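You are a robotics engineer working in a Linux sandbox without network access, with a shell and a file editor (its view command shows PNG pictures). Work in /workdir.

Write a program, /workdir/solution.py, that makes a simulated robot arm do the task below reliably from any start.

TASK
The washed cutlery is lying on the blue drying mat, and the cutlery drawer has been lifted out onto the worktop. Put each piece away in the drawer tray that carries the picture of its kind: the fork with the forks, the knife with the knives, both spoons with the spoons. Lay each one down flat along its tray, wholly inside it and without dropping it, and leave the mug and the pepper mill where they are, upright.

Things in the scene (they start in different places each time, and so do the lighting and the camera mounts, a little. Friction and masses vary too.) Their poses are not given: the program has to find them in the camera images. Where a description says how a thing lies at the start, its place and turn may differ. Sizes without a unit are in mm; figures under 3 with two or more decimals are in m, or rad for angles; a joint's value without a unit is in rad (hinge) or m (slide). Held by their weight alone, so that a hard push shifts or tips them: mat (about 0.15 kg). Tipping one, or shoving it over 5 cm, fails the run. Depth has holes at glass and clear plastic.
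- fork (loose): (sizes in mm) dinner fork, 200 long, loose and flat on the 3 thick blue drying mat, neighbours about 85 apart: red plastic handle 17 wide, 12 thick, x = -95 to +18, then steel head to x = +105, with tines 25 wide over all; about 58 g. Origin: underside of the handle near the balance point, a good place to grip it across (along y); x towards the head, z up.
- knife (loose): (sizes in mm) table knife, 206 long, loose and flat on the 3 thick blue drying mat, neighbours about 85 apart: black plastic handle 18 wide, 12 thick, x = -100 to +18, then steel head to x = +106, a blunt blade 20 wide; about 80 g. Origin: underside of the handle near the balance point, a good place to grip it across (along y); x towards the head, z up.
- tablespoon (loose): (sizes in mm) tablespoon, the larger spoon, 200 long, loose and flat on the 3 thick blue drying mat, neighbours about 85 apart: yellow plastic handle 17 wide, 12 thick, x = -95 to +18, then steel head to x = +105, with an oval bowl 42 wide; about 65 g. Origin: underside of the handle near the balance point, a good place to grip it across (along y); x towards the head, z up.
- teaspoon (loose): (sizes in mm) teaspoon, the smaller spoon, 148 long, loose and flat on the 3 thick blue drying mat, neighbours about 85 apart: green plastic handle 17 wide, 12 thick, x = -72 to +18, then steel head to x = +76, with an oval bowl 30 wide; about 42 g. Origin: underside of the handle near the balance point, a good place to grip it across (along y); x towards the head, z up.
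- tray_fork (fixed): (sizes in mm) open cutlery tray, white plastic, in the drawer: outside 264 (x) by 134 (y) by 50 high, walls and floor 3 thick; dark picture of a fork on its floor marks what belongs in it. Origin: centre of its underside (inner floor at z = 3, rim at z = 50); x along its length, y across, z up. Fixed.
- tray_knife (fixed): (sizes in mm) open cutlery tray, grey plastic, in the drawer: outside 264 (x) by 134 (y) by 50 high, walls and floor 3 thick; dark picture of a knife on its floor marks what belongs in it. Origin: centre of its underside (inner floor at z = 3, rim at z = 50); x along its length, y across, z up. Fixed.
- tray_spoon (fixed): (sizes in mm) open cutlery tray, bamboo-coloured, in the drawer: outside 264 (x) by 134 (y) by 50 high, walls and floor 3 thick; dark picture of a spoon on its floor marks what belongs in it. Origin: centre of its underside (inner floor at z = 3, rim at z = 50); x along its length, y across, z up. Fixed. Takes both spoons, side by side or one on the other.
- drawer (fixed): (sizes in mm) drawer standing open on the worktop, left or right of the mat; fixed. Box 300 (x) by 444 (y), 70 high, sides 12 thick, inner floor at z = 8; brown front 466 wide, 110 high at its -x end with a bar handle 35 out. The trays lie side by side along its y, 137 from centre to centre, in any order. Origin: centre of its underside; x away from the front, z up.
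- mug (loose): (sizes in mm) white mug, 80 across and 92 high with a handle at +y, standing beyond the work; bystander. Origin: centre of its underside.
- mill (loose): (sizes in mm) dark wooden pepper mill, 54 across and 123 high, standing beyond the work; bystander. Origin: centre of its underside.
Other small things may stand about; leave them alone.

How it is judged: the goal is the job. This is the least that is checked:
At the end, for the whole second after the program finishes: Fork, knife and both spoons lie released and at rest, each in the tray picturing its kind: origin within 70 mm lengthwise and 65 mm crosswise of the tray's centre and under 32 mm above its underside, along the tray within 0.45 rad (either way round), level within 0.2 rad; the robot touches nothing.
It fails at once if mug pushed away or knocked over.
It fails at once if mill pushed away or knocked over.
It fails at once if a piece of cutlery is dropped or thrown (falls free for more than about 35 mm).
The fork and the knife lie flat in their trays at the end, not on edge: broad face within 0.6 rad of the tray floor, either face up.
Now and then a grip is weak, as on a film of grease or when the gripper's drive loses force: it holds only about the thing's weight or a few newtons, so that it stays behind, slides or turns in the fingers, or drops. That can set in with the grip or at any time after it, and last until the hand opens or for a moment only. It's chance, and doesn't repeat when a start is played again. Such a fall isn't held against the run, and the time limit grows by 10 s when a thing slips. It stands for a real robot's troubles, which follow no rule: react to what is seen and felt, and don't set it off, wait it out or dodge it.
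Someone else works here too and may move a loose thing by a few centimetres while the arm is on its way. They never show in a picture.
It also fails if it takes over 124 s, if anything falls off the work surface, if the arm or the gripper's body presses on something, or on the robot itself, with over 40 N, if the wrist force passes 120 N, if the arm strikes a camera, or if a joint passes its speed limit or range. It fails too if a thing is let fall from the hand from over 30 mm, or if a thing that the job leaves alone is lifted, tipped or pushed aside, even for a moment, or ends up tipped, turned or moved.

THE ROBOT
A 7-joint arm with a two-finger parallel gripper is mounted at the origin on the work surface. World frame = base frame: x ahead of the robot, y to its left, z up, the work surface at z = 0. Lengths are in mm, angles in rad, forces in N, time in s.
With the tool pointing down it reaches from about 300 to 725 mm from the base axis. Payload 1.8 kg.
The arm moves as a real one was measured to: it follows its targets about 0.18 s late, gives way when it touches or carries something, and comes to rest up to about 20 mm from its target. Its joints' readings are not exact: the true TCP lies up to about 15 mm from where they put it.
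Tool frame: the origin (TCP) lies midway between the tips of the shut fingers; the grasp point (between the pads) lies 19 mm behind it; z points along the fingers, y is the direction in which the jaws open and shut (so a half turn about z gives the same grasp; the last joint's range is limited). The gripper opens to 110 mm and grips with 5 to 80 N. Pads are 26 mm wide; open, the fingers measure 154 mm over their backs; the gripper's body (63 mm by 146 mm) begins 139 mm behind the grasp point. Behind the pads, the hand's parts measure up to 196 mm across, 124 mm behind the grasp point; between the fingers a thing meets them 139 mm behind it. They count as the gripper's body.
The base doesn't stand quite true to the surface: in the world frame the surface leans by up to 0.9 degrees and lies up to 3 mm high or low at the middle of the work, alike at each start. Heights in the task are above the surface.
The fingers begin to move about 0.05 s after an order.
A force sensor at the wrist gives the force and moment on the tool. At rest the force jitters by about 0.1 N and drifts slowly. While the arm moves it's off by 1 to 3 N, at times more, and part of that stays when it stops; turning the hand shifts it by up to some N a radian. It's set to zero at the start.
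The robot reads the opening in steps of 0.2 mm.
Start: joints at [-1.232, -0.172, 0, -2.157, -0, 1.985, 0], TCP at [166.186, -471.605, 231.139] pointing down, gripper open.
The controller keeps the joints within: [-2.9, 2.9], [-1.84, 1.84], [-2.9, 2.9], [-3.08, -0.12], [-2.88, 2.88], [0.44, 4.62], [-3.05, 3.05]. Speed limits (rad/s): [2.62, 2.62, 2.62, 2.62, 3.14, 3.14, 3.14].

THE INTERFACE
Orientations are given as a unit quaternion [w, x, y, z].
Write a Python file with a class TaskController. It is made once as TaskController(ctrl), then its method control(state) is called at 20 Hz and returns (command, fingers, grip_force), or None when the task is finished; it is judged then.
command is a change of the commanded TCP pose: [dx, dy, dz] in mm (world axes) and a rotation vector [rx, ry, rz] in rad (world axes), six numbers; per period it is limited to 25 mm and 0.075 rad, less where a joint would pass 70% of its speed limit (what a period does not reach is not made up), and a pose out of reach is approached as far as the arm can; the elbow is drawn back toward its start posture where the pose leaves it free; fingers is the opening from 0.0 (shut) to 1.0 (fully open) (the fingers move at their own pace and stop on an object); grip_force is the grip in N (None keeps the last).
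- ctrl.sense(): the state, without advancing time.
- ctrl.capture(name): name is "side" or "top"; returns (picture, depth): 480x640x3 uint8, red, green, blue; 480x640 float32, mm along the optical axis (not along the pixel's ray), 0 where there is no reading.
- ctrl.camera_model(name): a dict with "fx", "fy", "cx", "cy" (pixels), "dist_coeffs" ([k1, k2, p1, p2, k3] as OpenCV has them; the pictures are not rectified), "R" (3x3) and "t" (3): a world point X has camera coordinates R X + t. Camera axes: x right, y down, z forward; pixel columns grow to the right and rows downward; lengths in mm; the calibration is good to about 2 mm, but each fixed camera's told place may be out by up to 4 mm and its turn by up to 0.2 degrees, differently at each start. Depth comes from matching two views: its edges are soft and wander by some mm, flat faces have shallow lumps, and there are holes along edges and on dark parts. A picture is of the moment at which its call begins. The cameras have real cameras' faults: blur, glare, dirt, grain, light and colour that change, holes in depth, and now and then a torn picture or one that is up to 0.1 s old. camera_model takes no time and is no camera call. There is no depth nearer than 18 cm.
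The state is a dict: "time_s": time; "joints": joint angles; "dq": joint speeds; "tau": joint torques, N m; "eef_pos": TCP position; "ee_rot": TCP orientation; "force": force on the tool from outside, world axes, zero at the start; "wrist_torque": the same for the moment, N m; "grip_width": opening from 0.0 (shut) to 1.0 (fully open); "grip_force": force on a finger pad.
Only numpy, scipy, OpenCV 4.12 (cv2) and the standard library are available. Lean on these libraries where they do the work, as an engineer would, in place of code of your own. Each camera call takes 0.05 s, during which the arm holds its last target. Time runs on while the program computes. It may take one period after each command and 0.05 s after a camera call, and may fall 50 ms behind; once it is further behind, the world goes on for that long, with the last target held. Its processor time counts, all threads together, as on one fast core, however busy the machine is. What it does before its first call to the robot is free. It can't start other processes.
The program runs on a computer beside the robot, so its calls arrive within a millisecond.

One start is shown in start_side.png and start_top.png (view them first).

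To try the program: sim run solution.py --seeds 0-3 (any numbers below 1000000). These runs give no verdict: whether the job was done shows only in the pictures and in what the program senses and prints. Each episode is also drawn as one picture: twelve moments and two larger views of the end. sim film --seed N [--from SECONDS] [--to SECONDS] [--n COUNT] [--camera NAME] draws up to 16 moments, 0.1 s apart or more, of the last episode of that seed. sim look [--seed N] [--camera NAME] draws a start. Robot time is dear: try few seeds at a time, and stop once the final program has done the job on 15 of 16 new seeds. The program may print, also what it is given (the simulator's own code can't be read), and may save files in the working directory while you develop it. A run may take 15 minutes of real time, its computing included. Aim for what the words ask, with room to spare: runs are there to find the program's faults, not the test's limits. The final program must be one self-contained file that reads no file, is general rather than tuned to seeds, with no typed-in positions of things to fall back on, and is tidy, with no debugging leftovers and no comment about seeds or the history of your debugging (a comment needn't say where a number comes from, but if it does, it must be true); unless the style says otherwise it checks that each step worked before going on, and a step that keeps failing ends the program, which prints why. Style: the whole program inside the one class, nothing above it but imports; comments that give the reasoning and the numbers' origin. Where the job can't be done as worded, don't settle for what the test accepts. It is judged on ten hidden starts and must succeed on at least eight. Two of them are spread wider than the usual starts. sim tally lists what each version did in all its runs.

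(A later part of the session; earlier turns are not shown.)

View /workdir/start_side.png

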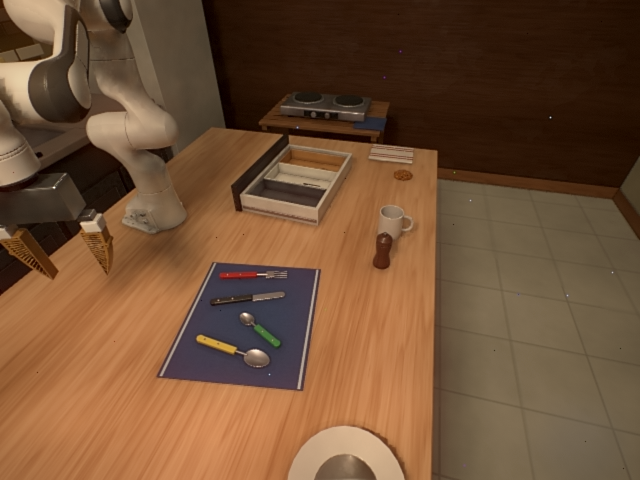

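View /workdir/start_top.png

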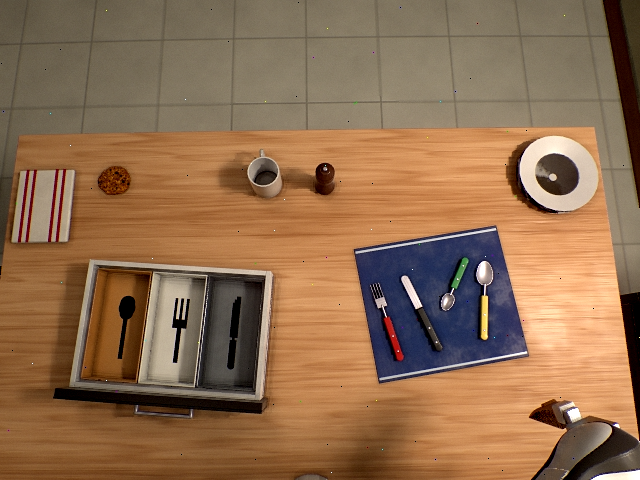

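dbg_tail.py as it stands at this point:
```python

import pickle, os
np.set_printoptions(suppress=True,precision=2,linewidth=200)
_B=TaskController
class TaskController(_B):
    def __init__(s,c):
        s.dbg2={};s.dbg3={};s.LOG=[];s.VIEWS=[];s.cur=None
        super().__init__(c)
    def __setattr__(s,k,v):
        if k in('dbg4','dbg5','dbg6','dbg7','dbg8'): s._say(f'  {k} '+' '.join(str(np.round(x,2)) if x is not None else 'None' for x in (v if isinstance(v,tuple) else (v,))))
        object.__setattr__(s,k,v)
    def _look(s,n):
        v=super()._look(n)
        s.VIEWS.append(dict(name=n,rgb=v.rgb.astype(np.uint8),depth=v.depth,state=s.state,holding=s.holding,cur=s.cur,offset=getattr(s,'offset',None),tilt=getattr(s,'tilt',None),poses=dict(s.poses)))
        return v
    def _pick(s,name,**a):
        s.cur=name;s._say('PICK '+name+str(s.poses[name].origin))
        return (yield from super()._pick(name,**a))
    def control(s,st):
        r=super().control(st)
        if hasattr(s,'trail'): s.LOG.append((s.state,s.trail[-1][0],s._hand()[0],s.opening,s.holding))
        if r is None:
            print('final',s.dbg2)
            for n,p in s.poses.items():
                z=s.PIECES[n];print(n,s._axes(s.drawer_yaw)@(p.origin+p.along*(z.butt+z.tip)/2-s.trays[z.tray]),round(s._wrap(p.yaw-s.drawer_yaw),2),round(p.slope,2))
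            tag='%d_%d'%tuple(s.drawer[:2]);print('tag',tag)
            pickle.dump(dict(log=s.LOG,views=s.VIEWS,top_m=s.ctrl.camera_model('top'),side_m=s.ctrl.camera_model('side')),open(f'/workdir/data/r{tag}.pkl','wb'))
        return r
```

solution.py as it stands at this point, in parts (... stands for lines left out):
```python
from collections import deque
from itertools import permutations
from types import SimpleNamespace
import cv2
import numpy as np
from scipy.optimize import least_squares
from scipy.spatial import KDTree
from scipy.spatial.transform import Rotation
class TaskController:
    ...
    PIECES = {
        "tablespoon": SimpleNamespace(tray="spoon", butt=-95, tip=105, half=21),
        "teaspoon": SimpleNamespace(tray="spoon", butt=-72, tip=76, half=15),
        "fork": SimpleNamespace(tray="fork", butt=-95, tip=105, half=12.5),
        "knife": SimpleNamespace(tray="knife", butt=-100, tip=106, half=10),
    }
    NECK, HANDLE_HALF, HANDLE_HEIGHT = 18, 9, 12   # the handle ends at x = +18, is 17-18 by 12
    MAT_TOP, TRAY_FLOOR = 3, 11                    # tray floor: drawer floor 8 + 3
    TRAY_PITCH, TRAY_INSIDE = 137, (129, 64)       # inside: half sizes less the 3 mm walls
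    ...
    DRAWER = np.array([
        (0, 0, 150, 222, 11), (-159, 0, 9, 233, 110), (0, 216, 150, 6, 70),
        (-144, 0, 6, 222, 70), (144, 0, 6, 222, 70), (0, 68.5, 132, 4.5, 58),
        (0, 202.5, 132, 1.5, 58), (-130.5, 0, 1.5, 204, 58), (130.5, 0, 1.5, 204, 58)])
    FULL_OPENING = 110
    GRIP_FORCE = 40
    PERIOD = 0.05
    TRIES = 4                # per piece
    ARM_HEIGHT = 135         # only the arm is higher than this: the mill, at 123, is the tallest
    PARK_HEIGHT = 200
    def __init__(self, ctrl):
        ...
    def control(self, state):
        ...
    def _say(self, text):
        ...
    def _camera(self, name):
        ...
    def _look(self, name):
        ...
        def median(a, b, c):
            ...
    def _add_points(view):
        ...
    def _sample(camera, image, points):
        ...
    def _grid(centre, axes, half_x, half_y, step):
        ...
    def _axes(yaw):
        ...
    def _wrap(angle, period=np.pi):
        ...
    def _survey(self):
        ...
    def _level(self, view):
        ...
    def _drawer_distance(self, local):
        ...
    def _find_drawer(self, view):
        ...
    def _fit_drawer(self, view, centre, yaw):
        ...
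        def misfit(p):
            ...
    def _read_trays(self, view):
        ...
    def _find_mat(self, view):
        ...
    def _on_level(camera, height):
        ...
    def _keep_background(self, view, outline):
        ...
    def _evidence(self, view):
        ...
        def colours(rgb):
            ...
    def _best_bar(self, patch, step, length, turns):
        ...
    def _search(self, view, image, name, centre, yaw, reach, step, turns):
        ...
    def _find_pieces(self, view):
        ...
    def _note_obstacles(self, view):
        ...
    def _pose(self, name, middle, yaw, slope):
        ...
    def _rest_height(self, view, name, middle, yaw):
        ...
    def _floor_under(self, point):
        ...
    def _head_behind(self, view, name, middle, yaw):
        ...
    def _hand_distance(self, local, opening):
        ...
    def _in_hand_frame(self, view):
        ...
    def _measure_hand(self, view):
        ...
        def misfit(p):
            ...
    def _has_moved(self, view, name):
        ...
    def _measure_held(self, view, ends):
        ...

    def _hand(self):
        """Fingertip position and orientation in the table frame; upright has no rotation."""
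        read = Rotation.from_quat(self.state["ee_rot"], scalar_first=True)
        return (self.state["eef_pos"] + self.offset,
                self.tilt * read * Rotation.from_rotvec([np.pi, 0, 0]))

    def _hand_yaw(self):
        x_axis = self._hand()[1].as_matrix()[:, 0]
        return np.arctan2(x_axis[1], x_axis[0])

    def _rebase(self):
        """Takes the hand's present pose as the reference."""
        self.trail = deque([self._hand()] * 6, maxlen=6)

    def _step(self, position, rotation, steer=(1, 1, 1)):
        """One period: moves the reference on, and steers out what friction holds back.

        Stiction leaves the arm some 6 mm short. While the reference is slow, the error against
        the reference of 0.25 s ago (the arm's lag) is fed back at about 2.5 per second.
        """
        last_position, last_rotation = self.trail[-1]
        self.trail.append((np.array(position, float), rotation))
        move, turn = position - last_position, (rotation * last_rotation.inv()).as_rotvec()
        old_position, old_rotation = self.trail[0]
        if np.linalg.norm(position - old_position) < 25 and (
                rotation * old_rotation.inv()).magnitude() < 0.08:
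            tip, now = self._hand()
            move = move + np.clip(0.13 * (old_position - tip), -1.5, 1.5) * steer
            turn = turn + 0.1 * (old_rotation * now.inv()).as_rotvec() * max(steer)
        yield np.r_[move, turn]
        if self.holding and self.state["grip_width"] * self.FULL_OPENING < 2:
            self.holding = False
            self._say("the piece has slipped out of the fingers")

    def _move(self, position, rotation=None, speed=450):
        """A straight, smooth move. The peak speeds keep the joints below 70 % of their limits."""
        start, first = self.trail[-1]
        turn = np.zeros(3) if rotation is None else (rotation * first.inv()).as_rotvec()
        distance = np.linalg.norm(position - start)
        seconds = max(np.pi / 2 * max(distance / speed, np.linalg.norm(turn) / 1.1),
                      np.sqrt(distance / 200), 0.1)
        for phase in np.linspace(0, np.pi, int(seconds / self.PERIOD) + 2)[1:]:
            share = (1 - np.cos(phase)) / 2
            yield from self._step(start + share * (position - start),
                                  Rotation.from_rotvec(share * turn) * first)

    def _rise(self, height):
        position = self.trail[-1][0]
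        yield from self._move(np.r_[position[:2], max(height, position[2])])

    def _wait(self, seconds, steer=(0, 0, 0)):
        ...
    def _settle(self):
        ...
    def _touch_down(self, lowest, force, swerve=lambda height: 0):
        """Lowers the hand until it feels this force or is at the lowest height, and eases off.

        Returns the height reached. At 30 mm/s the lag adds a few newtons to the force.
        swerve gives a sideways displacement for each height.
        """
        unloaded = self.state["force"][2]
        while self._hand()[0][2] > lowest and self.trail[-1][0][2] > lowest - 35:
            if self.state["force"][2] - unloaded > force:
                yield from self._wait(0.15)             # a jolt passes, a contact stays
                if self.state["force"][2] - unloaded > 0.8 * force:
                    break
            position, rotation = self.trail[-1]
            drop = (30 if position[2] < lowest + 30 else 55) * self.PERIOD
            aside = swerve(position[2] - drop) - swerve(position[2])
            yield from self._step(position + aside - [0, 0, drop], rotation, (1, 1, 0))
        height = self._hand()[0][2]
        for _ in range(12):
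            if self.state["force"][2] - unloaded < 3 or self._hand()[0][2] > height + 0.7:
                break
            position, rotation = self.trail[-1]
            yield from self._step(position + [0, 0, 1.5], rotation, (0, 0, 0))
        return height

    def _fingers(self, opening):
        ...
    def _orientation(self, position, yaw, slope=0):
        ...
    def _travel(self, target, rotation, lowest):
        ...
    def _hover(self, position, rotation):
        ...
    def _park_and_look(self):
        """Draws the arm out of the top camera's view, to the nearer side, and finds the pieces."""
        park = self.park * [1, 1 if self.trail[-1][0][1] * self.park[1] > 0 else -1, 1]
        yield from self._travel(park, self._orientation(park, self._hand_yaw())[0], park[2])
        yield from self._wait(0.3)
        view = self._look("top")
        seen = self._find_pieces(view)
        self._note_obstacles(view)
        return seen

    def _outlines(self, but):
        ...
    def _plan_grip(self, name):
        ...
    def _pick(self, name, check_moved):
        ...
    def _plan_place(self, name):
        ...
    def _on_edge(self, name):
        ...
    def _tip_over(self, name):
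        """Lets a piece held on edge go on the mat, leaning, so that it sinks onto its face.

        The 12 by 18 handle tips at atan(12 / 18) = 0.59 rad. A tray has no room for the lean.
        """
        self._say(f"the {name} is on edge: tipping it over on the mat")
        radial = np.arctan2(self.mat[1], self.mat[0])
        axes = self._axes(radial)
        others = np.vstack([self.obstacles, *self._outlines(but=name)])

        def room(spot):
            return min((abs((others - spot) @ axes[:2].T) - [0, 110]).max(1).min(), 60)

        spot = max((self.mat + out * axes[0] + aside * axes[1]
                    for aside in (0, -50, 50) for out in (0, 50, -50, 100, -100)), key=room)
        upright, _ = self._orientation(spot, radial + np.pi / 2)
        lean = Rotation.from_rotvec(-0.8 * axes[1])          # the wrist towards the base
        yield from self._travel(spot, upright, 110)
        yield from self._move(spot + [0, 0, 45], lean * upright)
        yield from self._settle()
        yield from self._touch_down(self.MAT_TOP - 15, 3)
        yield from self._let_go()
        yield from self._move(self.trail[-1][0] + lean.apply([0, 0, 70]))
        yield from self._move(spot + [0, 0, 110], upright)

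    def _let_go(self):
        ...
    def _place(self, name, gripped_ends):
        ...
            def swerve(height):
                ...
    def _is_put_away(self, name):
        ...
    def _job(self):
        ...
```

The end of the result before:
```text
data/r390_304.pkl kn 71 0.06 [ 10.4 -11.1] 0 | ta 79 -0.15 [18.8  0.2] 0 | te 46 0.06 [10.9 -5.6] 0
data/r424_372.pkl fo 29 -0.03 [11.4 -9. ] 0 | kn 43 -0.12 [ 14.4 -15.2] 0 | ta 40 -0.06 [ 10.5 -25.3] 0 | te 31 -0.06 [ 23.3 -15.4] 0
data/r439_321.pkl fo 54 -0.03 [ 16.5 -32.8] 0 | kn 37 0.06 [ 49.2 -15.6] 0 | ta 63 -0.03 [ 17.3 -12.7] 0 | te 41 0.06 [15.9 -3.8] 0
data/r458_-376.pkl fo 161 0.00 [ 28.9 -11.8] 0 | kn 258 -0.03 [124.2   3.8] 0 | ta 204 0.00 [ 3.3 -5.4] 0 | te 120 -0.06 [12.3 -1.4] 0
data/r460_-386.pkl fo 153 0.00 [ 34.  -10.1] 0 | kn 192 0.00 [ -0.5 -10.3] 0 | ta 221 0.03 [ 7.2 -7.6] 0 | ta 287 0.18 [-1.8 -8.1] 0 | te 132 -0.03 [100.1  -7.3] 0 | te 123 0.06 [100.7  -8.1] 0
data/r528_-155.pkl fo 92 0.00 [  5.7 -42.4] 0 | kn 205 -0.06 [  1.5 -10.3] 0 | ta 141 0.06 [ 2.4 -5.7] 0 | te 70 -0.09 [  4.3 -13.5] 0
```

```bash
cd /workdir; cat > inj_tail.py <<'E'

_D=TaskController
class TaskController(_D):
    PLAN=PLANX
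    def _place(s,name,ends):
        if not hasattr(s,'did'): s.did=set()
        if name in s.PLAN and name not in s.did:
            s.did.add(name);k=s.PLAN[name];ax=s._axes(s.drawer_yaw);s._say('INJECT '+k)
            if k=='edge':
                radial=np.arctan2(s.mat[1],s.mat[0]);a=s._axes(radial);spot=s.mat+30*a[0]
                up,_=s._orientation(spot,radial+np.pi/2);lean=Rotation.from_rotvec(-1.04*a[1])
                yield from s._travel(spot,up,110);yield from s._move(spot+[0,0,50],lean*up);yield from s._settle()
                print((yield from s._touch_down(-15,3)))
                yield from s._let_go();yield from s._move(s.trail[-1][0]+lean.apply([0,0,70])+[0,0,10]);yield from s._move(spot+[0,0,110],up)
                return False
            if k=='wood': spot=s.mat*[1,1,0]-[0,0,0];spot[0]-=0;spot[1]+=np.sign(spot[1])*0;spot=np.r_[s.mat[0]-215,s.mat[1]+np.sign(s.mat[1])*40,0];yaw=1.3
            if k=='wrong': spot=s.trays['fork' if name!='fork' else 'spoon']+8*ax[1];yaw=s.drawer_yaw+.3
            if k=='rim': spot=s.drawer+ax[1]*25*np.sign(ends[1]-ends[0]);yaw=s.drawer_yaw+1.0
            r,_=s._orientation(spot,yaw)
            yield from s._travel(spot,r,110);yield from s._hover(np.r_[spot[:2],100],r);yield from s._move(np.r_[spot[:2],75]);yield from s._settle()
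            print((yield from s._touch_down(-10,5 if k!='rim' else 9)))
            yield from s._let_go();return False
        return (yield from super()._place(name,ends))
E
cat solution.py dbg_tail.py > t.py
(cat t.py; sed "s/PLANX/{'tablespoon':'wood','teaspoon':'wrong','fork':'rim'}/" inj_tail.py) > ta.py
(cat t.py; sed "s/PLANX/{'knife':'edge'}/" inj_tail.py) > tb.py
sim run ta.py --seeds 6 | grep -v dbg4;  sim run tb.py --seeds 7 | grep -v dbg4
```

```text
seed 6: stopped at 86.37 s: the arm or the gripper's body pressed on something with over 40 N (86.37 s, 0.77 s of it while the program computed)
  peaks (forces smoothed over 0.04 s; joint_speed as a share of its limit): {'wrist_N': 44.33, 'joint_speed': 0.7}
  printed:
      0.3 s  PICK tablespoon[469.35 478.84   1.14]
      5.5 s    dbg5 0.34 0.48 0.49 3.0 3.0 0.0
      8.2 s    dbg6 2.32 [-0.18 -0.    5.01]
      8.6 s    dbg7 14.43
      9.1 s  INJECT wood
    0.568748763262565
     18.3 s  PICK tablespoon[260.2  377.82  -0.48]
     20.4 s    dbg5 0.38 0.46 0.47 1.5 1.5 0.0
     23.4 s    dbg6 -3.18 [0.86 0.88 1.01]
     23.8 s    dbg7 14.43
     28.9 s    dbg8 280 -0.06 [16.49  3.8 ]
     32.1 s    dbg6 3.56 [ 0.89 -1.43  3.78]
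     32.5 s  the tablespoon is laid in its tray
     33.2 s  PICK teaspoon[350.47 268.47   1.6 ]
     37.5 s    dbg5 0.24 0.23 0.29 4.5 6.0 0.0
     40.3 s    dbg6 -0.96 [0.96 0.8  1.08]
     40.6 s    dbg7 14.43
     41.2 s  INJECT wrong
    12.040128052932861
     51.2 s  PICK teaspoon[ 471.54 -274.82    9.65]
     56.7 s    dbg6 0.46 [ 0.94 -0.6   2.57]
     57.3 s    dbg7 14.93
     59.9 s    dbg8 150 -0.06 [10.59 -5.04]
     63.3 s    dbg6 0.84 [ 2.5  -1.12  1.28]
     63.7 s  the teaspoon is laid in its tray
     64.5 s  PICK fork[471.94 200.14   2.12]
     67.9 s    dbg5 0.53 0.8 0.81 1.5 1.5 0.0
     70.5 s    dbg6 -1.45 [ 0.01 -0.32  0.24]
     70.8 s    dbg7 12.94
     71.4 s  INJECT rim
    41.533766514175475
     83.3 s  PICK fork[ 463.46 -271.27   36.74]
seed 6 drawn, picture: /workdir/pics/film_29_6.png
1 run
seed 7: ran (88.12 s, 0.77 s of it while the program computed)
  peaks (forces smoothed over 0.04 s; joint_speed as a share of its limit): {'wrist_N': 7.54, 'joint_speed': 0.74}
  printed:
      0.3 s  PICK tablespoon[ 448.83 -413.12    2.09]
      4.4 s    dbg5 0.74 0.9 0.91 1.5 0.0 0.0
      7.0 s    dbg6 -0.36 [-1.3  -0.61  1.09]
      7.3 s    dbg7 14.43
     11.8 s    dbg8 62 0.06 [20.15 -5.08]
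     16.1 s    dbg6 1.47 [3.23 2.   2.03]
     16.4 s  the tablespoon is laid in its tray
     17.2 s  PICK teaspoon[ 462.66 -214.75    0.28]
     20.5 s    dbg5 0.7 0.84 0.84 0.0 0.0 0.0
     23.0 s    dbg6 -1.2 [ 0.96 -0.24  2.24]
     23.4 s    dbg7 12.94
     27.0 s    dbg8 28 -0.09 [  9.5  -18.33]
     30.1 s    dbg6 -0.06 [ 0.34 -0.66  0.15]
     30.5 s  the teaspoon is laid in its tray
     31.3 s  PICK fork[ 497.54 -286.72    2.25]
     34.5 s    dbg5 0.75 0.88 0.88 0.0 0.0 0.0
     37.1 s    dbg6 -0.5 [-0.83  0.11  1.11]
     37.4 s    dbg7 12.94
     41.8 s    dbg8 27 0.03 [ 29.5  -14.43]
     44.8 s    dbg6 2.4 [-0.11  0.14  2.57]
     45.1 s  the fork is laid in its tray
     45.9 s  PICK knife[ 545.11 -437.47    1.76]
     50.3 s    dbg5 0.38 0.43 0.5 1.5 3.0 0.0
     52.8 s    dbg6 -0.83 [-0.85  0.58  1.2 ]
     53.2 s    dbg7 13.94
     53.7 s  INJECT edge
    11.024122085164091
     67.4 s  PICK knife[ 507.6  -379.54    2.26]
     72.8 s    dbg5 0.38 0.46 0.49 1.5 1.5 0.0
     75.9 s    dbg6 -0.11 [-2.79  0.5   0.77]
     76.3 s    dbg7 13.94
     80.0 s    dbg8 77 -0.03 [16.17  0.08]
     83.2 s    dbg6 0.33 [ 0.83 -0.27  0.46]
     83.5 s  the knife is laid in its tray
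     86.5 s  done: all four pieces are seen in their trays
    final {'tablespoon': (0.5453711152076721, 0.7634910941123962), 'teaspoon': (0.5775733590126038, 0.7735406160354614), 'fork': (0.5953580141067505, 0.8081803321838379), 'knife': (0.5345923900604248, 0.703986406326294)}
    tablespoon [10.33 19.3  -2.12] -0.01 -0.0
    teaspoon [  1.02 -23.52  -1.87] -0.01 -0.03
    fork [ 4.69 -4.35  0.58] 0.01 0.03
    knife [ 4.56 16.61 -0.12] 0.01 -0.0
    tag 533_304
seed 7 drawn, picture: /workdir/pics/film_30_7.png
1 run
```

```bash
cd /workdir; sim film --seed 6 --from 82 --to 86.4 --n 8; sim film --seed 7 --from 57 --to 65 --n 12; ls -t pics | head -3
```

```text
picture: /workdir/pics/part_0_6.png
picture: /workdir/pics/part_1_7.png
part_1_7.png
part_0_6.png
film_30_7.png
```

View /workdir/pics/part_0_6.png

View /workdir/pics/part_1_7.png

View /workdir/pics/film_29_6.png

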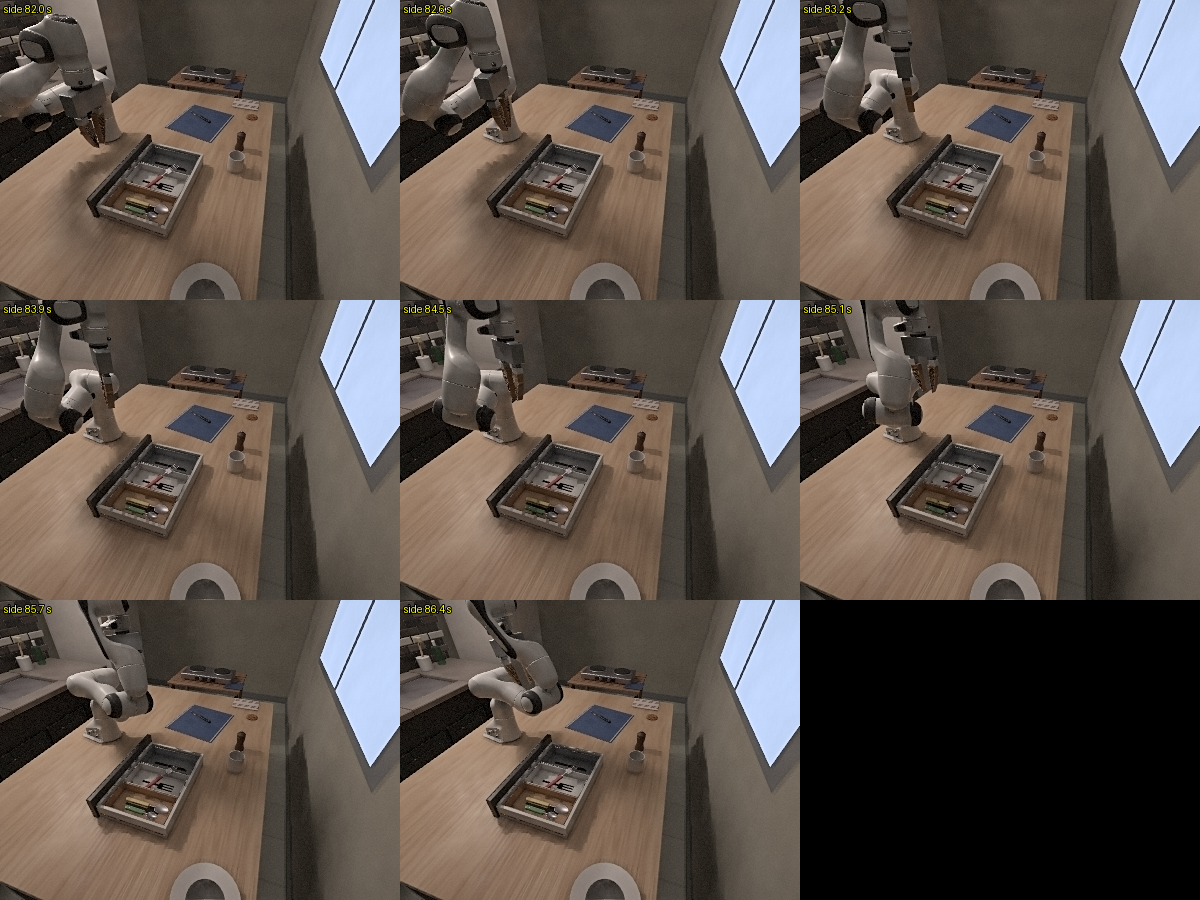

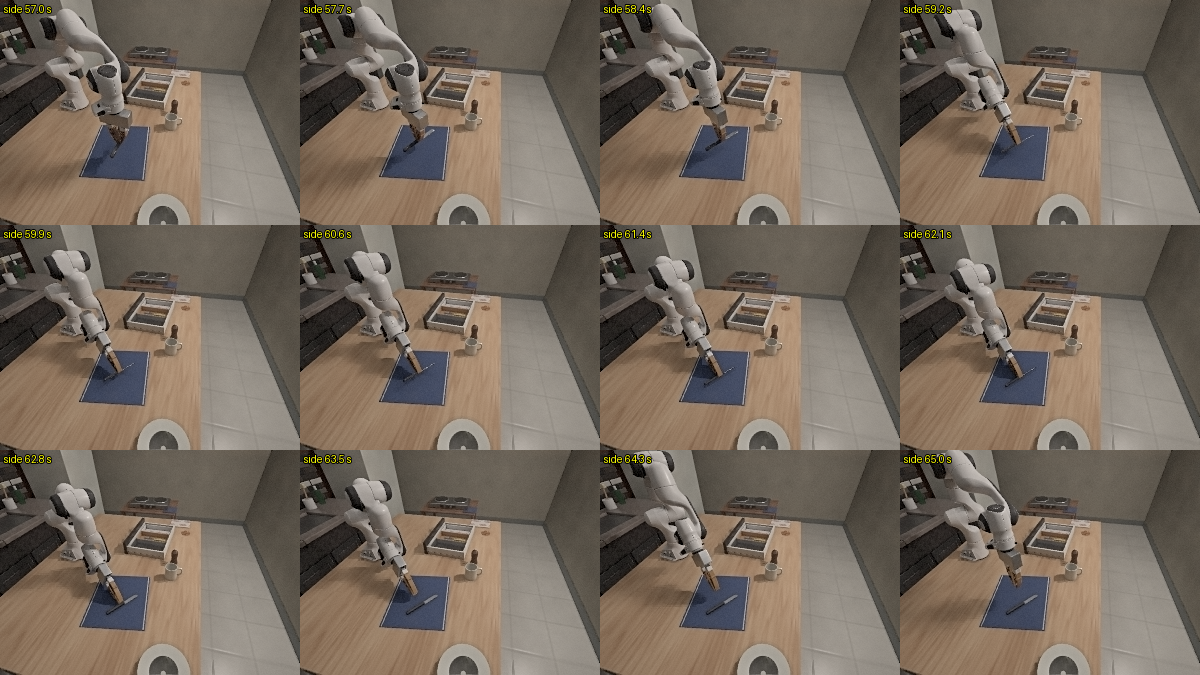

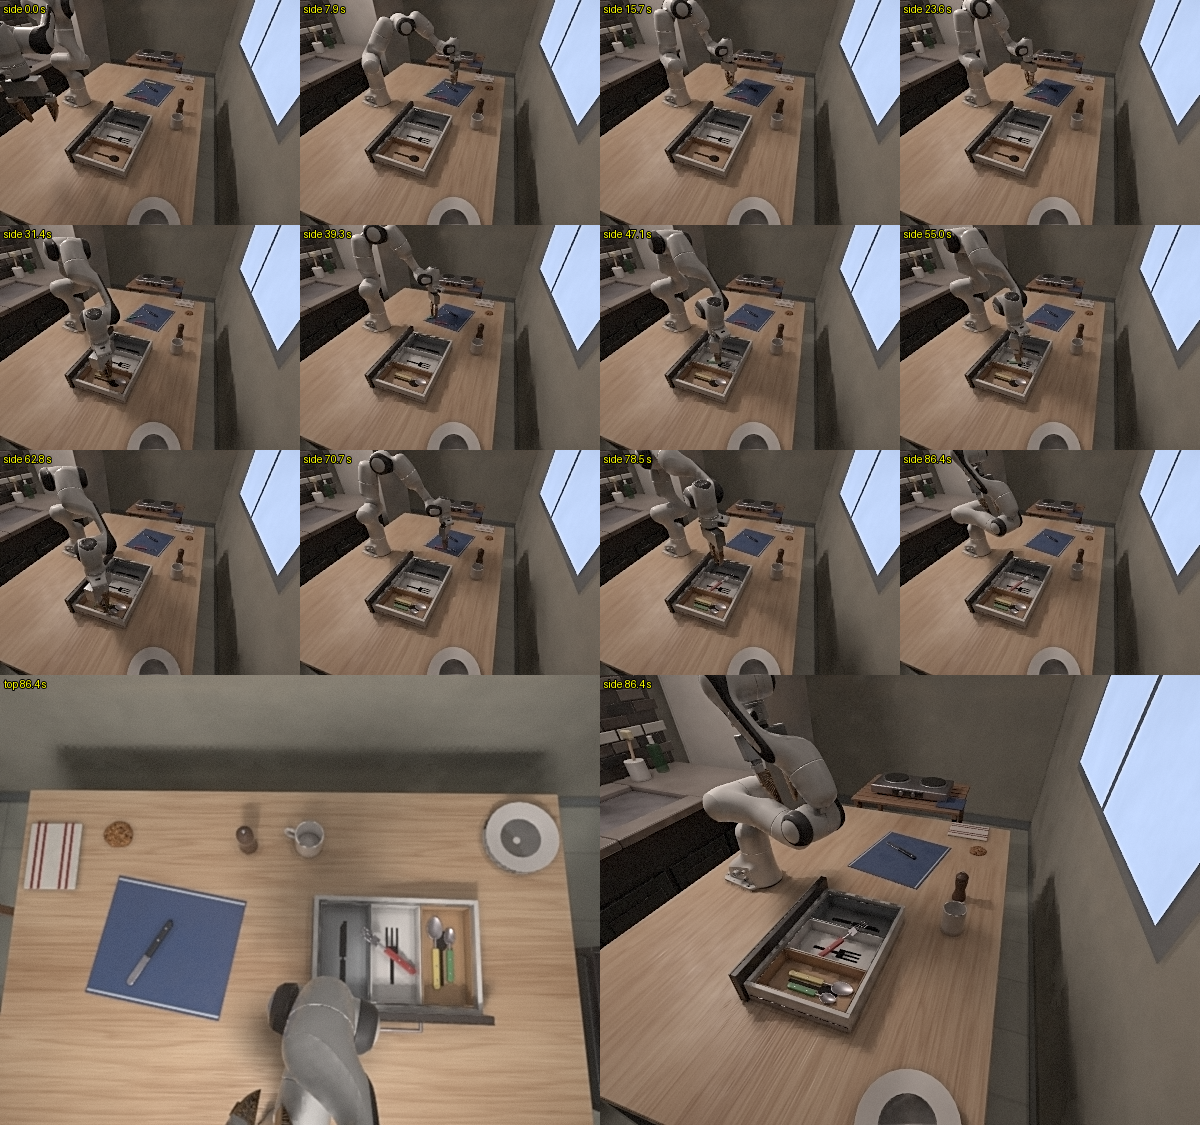

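```bash
cd /workdir; python3 - <<'E'
s=open('solution.py').read()
def rep(a,b,new,incl=False):
    global s
    i=s.index(a); j=s.index(b,i) if b else len(s)
    s=s[:i]+new+s[j:]
def sub(a,b):
    global s
    assert s.count(a)==1,a
    s=s.replace(a,b)
rep("    def _hand_yaw","    def _rebase",'''    def _heading(self, position, rotation):
        """The hand's yaw, counted from the arm's direction so that it follows the last joint."""
        radial = np.arctan2(position[1], position[0])
        x_axis = rotation.apply([1, 0, 0])
        return radial + self._wrap(np.arctan2(x_axis[1], x_axis[0]) - radial, 2 * np.pi)

''')
rep("    def _move(","    def _rise",'''    def _move(self, position, rotation):
        """A smooth move, straight except that it keeps 360 mm from the base's axis.

        The hand turns the way that keeps the last joint in range, which need not be the shorter.
        The peak speeds (450 mm/s, 1.1 rad/s of yaw, 0.6 of lean) suit the joints' limits.
        """
        start, first = self.trail[-1]
        yaw = self._heading(position, rotation) - self._heading(start, first)
        lean = (first.inv() * Rotation.from_euler("z", -yaw) * rotation).as_rotvec()
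        distance = np.linalg.norm(position - start)
        seconds = max(np.pi / 2 * max(distance / 450, abs(yaw) / 1.1, np.linalg.norm(lean) / 0.6),
                      np.sqrt(distance / 200))               # short moves: about 1 m/s^2
        nearest = min(360, np.hypot(*start[:2]), np.hypot(*position[:2]))
        for phase in np.linspace(0, np.pi, int(seconds / self.PERIOD) + 2)[1:]:
            share = (1 - np.cos(phase)) / 2
            point = start + share * (position - start)
            point[:2] *= max(1, nearest / np.hypot(*point[:2]))
            yield from self._step(point, Rotation.from_euler("z", share * yaw) * first
                                  * Rotation.from_rotvec(share * lean))

''')
sub('''        position = self.trail[-1][0]
        yield from self._move(np.r_[position[:2], max(height, position[2])])''','''        position, rotation = self.trail[-1]
        yield from self._move(np.r_[position[:2], max(height, position[2])], rotation)''')
sub("yield from self._move(self.trail[-1][0] + lean.apply([0, 0, 70]))","yield from self._move(self.trail[-1][0] + lean.apply([0, 0, 70]), lean * upright)")
rep("        if np.linalg.norm(position - old_position) < 25","        yield np.r_[move",'''        tip, now = self._hand()
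        behind, twisted = old_position - tip, (old_rotation * now.inv()).as_rotvec()
        if np.linalg.norm(behind) > 90 or np.linalg.norm(twisted) > 0.4:
            raise RuntimeError("the arm does not follow its commands")
        if (np.linalg.norm(position - old_position) < 25
                and (rotation * old_rotation.inv()).magnitude() < 0.08):
            move = move + np.clip(0.13 * behind, -1.5, 1.5) * steer
            turn = turn + 0.1 * twisted * max(steer)
''')
sub('''        yield from self._travel(park, self._orientation(park, self._hand_yaw())[0], park[2])
''','''        radial = np.arctan2(park[1], park[0])
        yaw = np.clip(self._heading(*self.trail[-1]), radial - 1.3, radial + 1.3)
        yield from self._travel(park, Rotation.from_euler("z", yaw), park[2])
''')
open('solution.py','w').write(s)
t=open('inj_tail.py').read()
a=t.index("            if k=='edge'");b=t.index("            if k=='wood'")
t=t[:a]+"            if k=='edge':\n                yield from s._tip_over(name);return False\n"+t[b:]
t=t.replace("s._move(np.r_[spot[:2],75])","s._move(np.r_[spot[:2],75],r)")
open('inj_tail.py','w').write(t)
t=open('dbg_tail.py').read()
t=t.replace("        if r is None:","        if r is None or (st['time_s']>122 and not hasattr(s,'dumped')):\n            s.dumped=1")
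open('dbg_tail.py','w').write(t)
E
cat solution.py dbg_tail.py > t.py
(cat t.py; sed "s/PLANX/{'fork':'rim','knife':'wrong'}/" inj_tail.py) > ta.py
(cat t.py; sed "s/PLANX/{'tablespoon':'rim','fork':'edge','knife':'wood'}/" inj_tail.py) > tb.py
sim run ta.py --seeds 6 | grep -v dbg4;  sim run tb.py --seeds 8 | grep -v dbg4
```

```text
seed 6: ran (113.98 s, 1.18 s of it while the program computed)
  peaks (forces smoothed over 0.04 s; joint_speed as a share of its limit): {'wrist_N': 15.44, 'joint_speed': 0.59}
  printed:
      0.3 s  PICK tablespoon[469.21 478.31   2.14]
      5.4 s    dbg5 0.35 0.31 0.52 1.5 12.0 0.0
      8.5 s    dbg6 1.87 [-2.01 -2.04  3.29]
      8.8 s    dbg7 14.43
     13.7 s    dbg8 293 -0.09 [ 6.36 -4.28]
     16.9 s    dbg6 2.77 [ 1.42 -1.33  3.08]
     17.3 s  the tablespoon is laid in its tray
     18.1 s  PICK teaspoon[351.1  268.92   1.36]
     22.3 s    dbg5 0.25 0.1 0.3 10.5 13.5 0.0
     22.3 s  the teaspoon seems to have been moved
     24.7 s  PICK teaspoon[351.09 268.97   0.9 ]
     29.6 s    dbg6 -0.74 [1.84 0.51 2.02]
     29.9 s    dbg7 14.43
     34.7 s    dbg8 159 -0.03 [27.1   7.11]
     38.6 s    dbg6 2.55 [-0.05 -0.68  3.09]
     39.0 s  the teaspoon is laid in its tray
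     39.8 s  PICK fork[471.88 199.97   1.69]
     43.1 s    dbg5 0.54 0.53 0.8 0.78 12.07 -0.06
     43.1 s  the fork seems to have been moved
     45.9 s  PICK fork[471.89 200.02   1.41]
     50.9 s    dbg6 -0.69 [-0.67 -0.33  1.63]
     51.2 s    dbg7 14.43
     51.8 s  INJECT rim
    59.88626030212462
     59.9 s  PICK knife[460.9  391.45   1.32]
     64.5 s    dbg5 0.37 0.46 0.59 1.5 10.5 0.0
     67.2 s    dbg6 1.73 [ 1.3  -0.02  4.05]
     67.6 s    dbg7 15.43
     68.1 s  INJECT wrong
    71.8711766758946
     76.9 s  PICK knife[ 450.78 -289.83   69.35]
     82.5 s    dbg6 59.17 [-0.56  0.97  1.17]
     82.8 s    dbg7 15.43
     85.1 s    dbg8 169 0.0 [11.7   0.94]
     88.8 s    dbg6 1.62 [2.01 0.17 1.76]
     89.2 s  the knife is laid in its tray
     90.0 s  PICK fork[ 457.84 -270.8    60.45]
     95.8 s    dbg6 59.47 [-0.73  0.39 10.43]
     95.8 s  the fingers came down on something instead of beside the fork
     98.4 s  PICK fork[ 463.47 -282.6    55.21]
    103.0 s    dbg6 45.3 [-0.68  1.74  1.09]
    103.4 s    dbg7 14.43
    106.1 s    dbg8 67 -0.09 [ 15.78 -78.25]
    109.3 s    dbg6 1.55 [-0.01 -0.65  1.9 ]
    109.7 s  the fork is laid in its tray
    112.4 s  done: all four pieces are seen in their trays
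    final {'tablespoon': (0.5194895267486572, 0.6846014261245728), 'teaspoon': (0.5743963122367859, 0.768595814704895), 'fork': (0.5736296772956848, 0.7699384689331055), 'knife': (0.4066171944141388, 0.550896167755127)}
    tablespoon [-0.37 11.65 -1.36] -0.01 -0.0
    teaspoon [  5.05 -28.57  -1.78] -0.01 -0.02
    knife [  9.54 -27.06  -2.42] -0.01 -0.04
    fork [12.95 -9.26 -1.18] -0.01 -0.01
    tag 460_-283
seed 6 drawn, picture: /workdir/pics/film_31_6.png
1 run
seed 8: stopped at 59.66 s: the arm or the gripper's body pressed on something with over 40 N (59.66 s, 0.54 s of it while the program computed)
  peaks (forces smoothed over 0.04 s; joint_speed as a share of its limit): {'wrist_N': 10.45, 'joint_speed': 0.71}
  printed:
      0.3 s  PICK tablespoon[475.89 146.43   1.27]
      4.3 s    dbg5 0.53 0.78 0.78 0.0 0.0 0.0
      6.9 s    dbg6 -0.13 [1.11 0.22 2.36]
      7.3 s    dbg7 14.43
      7.8 s  INJECT rim
    57.32458328542799
     17.3 s  PICK tablespoon[ 418.67 -336.79   54.91]
     21.8 s    dbg6 45.23 [-0.68  1.58  1.32]
     22.2 s    dbg7 14.43
     26.6 s    dbg8 197 0.0 [-0.28 -1.85]
     29.8 s    dbg6 -0.05 [-0.56 -0.03  0.32]
     30.1 s  the tablespoon is laid in its tray
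     30.9 s  PICK teaspoon[432.99 403.64   3.89]
     35.0 s    dbg5 0.48 0.72 0.73 1.41 1.59 -0.06
     37.6 s    dbg6 -0.74 [-0.93 -0.47 -0.98]
     37.9 s    dbg7 14.43
     42.8 s    dbg8 127 -0.06 [102.44  -4.64]
     46.1 s    dbg6 0.89 [-0.06 -0.18  1.09]
     46.4 s  the teaspoon is laid in its tray
     47.2 s  PICK fork[412.91 241.32   0.39]
     50.8 s    dbg5 0.51 0.77 0.77 1.5 0.0 0.0
     53.4 s    dbg6 -1.31 [0.44 0.04 2.04]
     53.8 s    dbg7 14.43
     54.3 s  INJECT edge
     54.3 s  the fork is on edge: tipping it over on the mat
seed 8 drawn, picture: /workdir/pics/film_32_8.png
1 run
```

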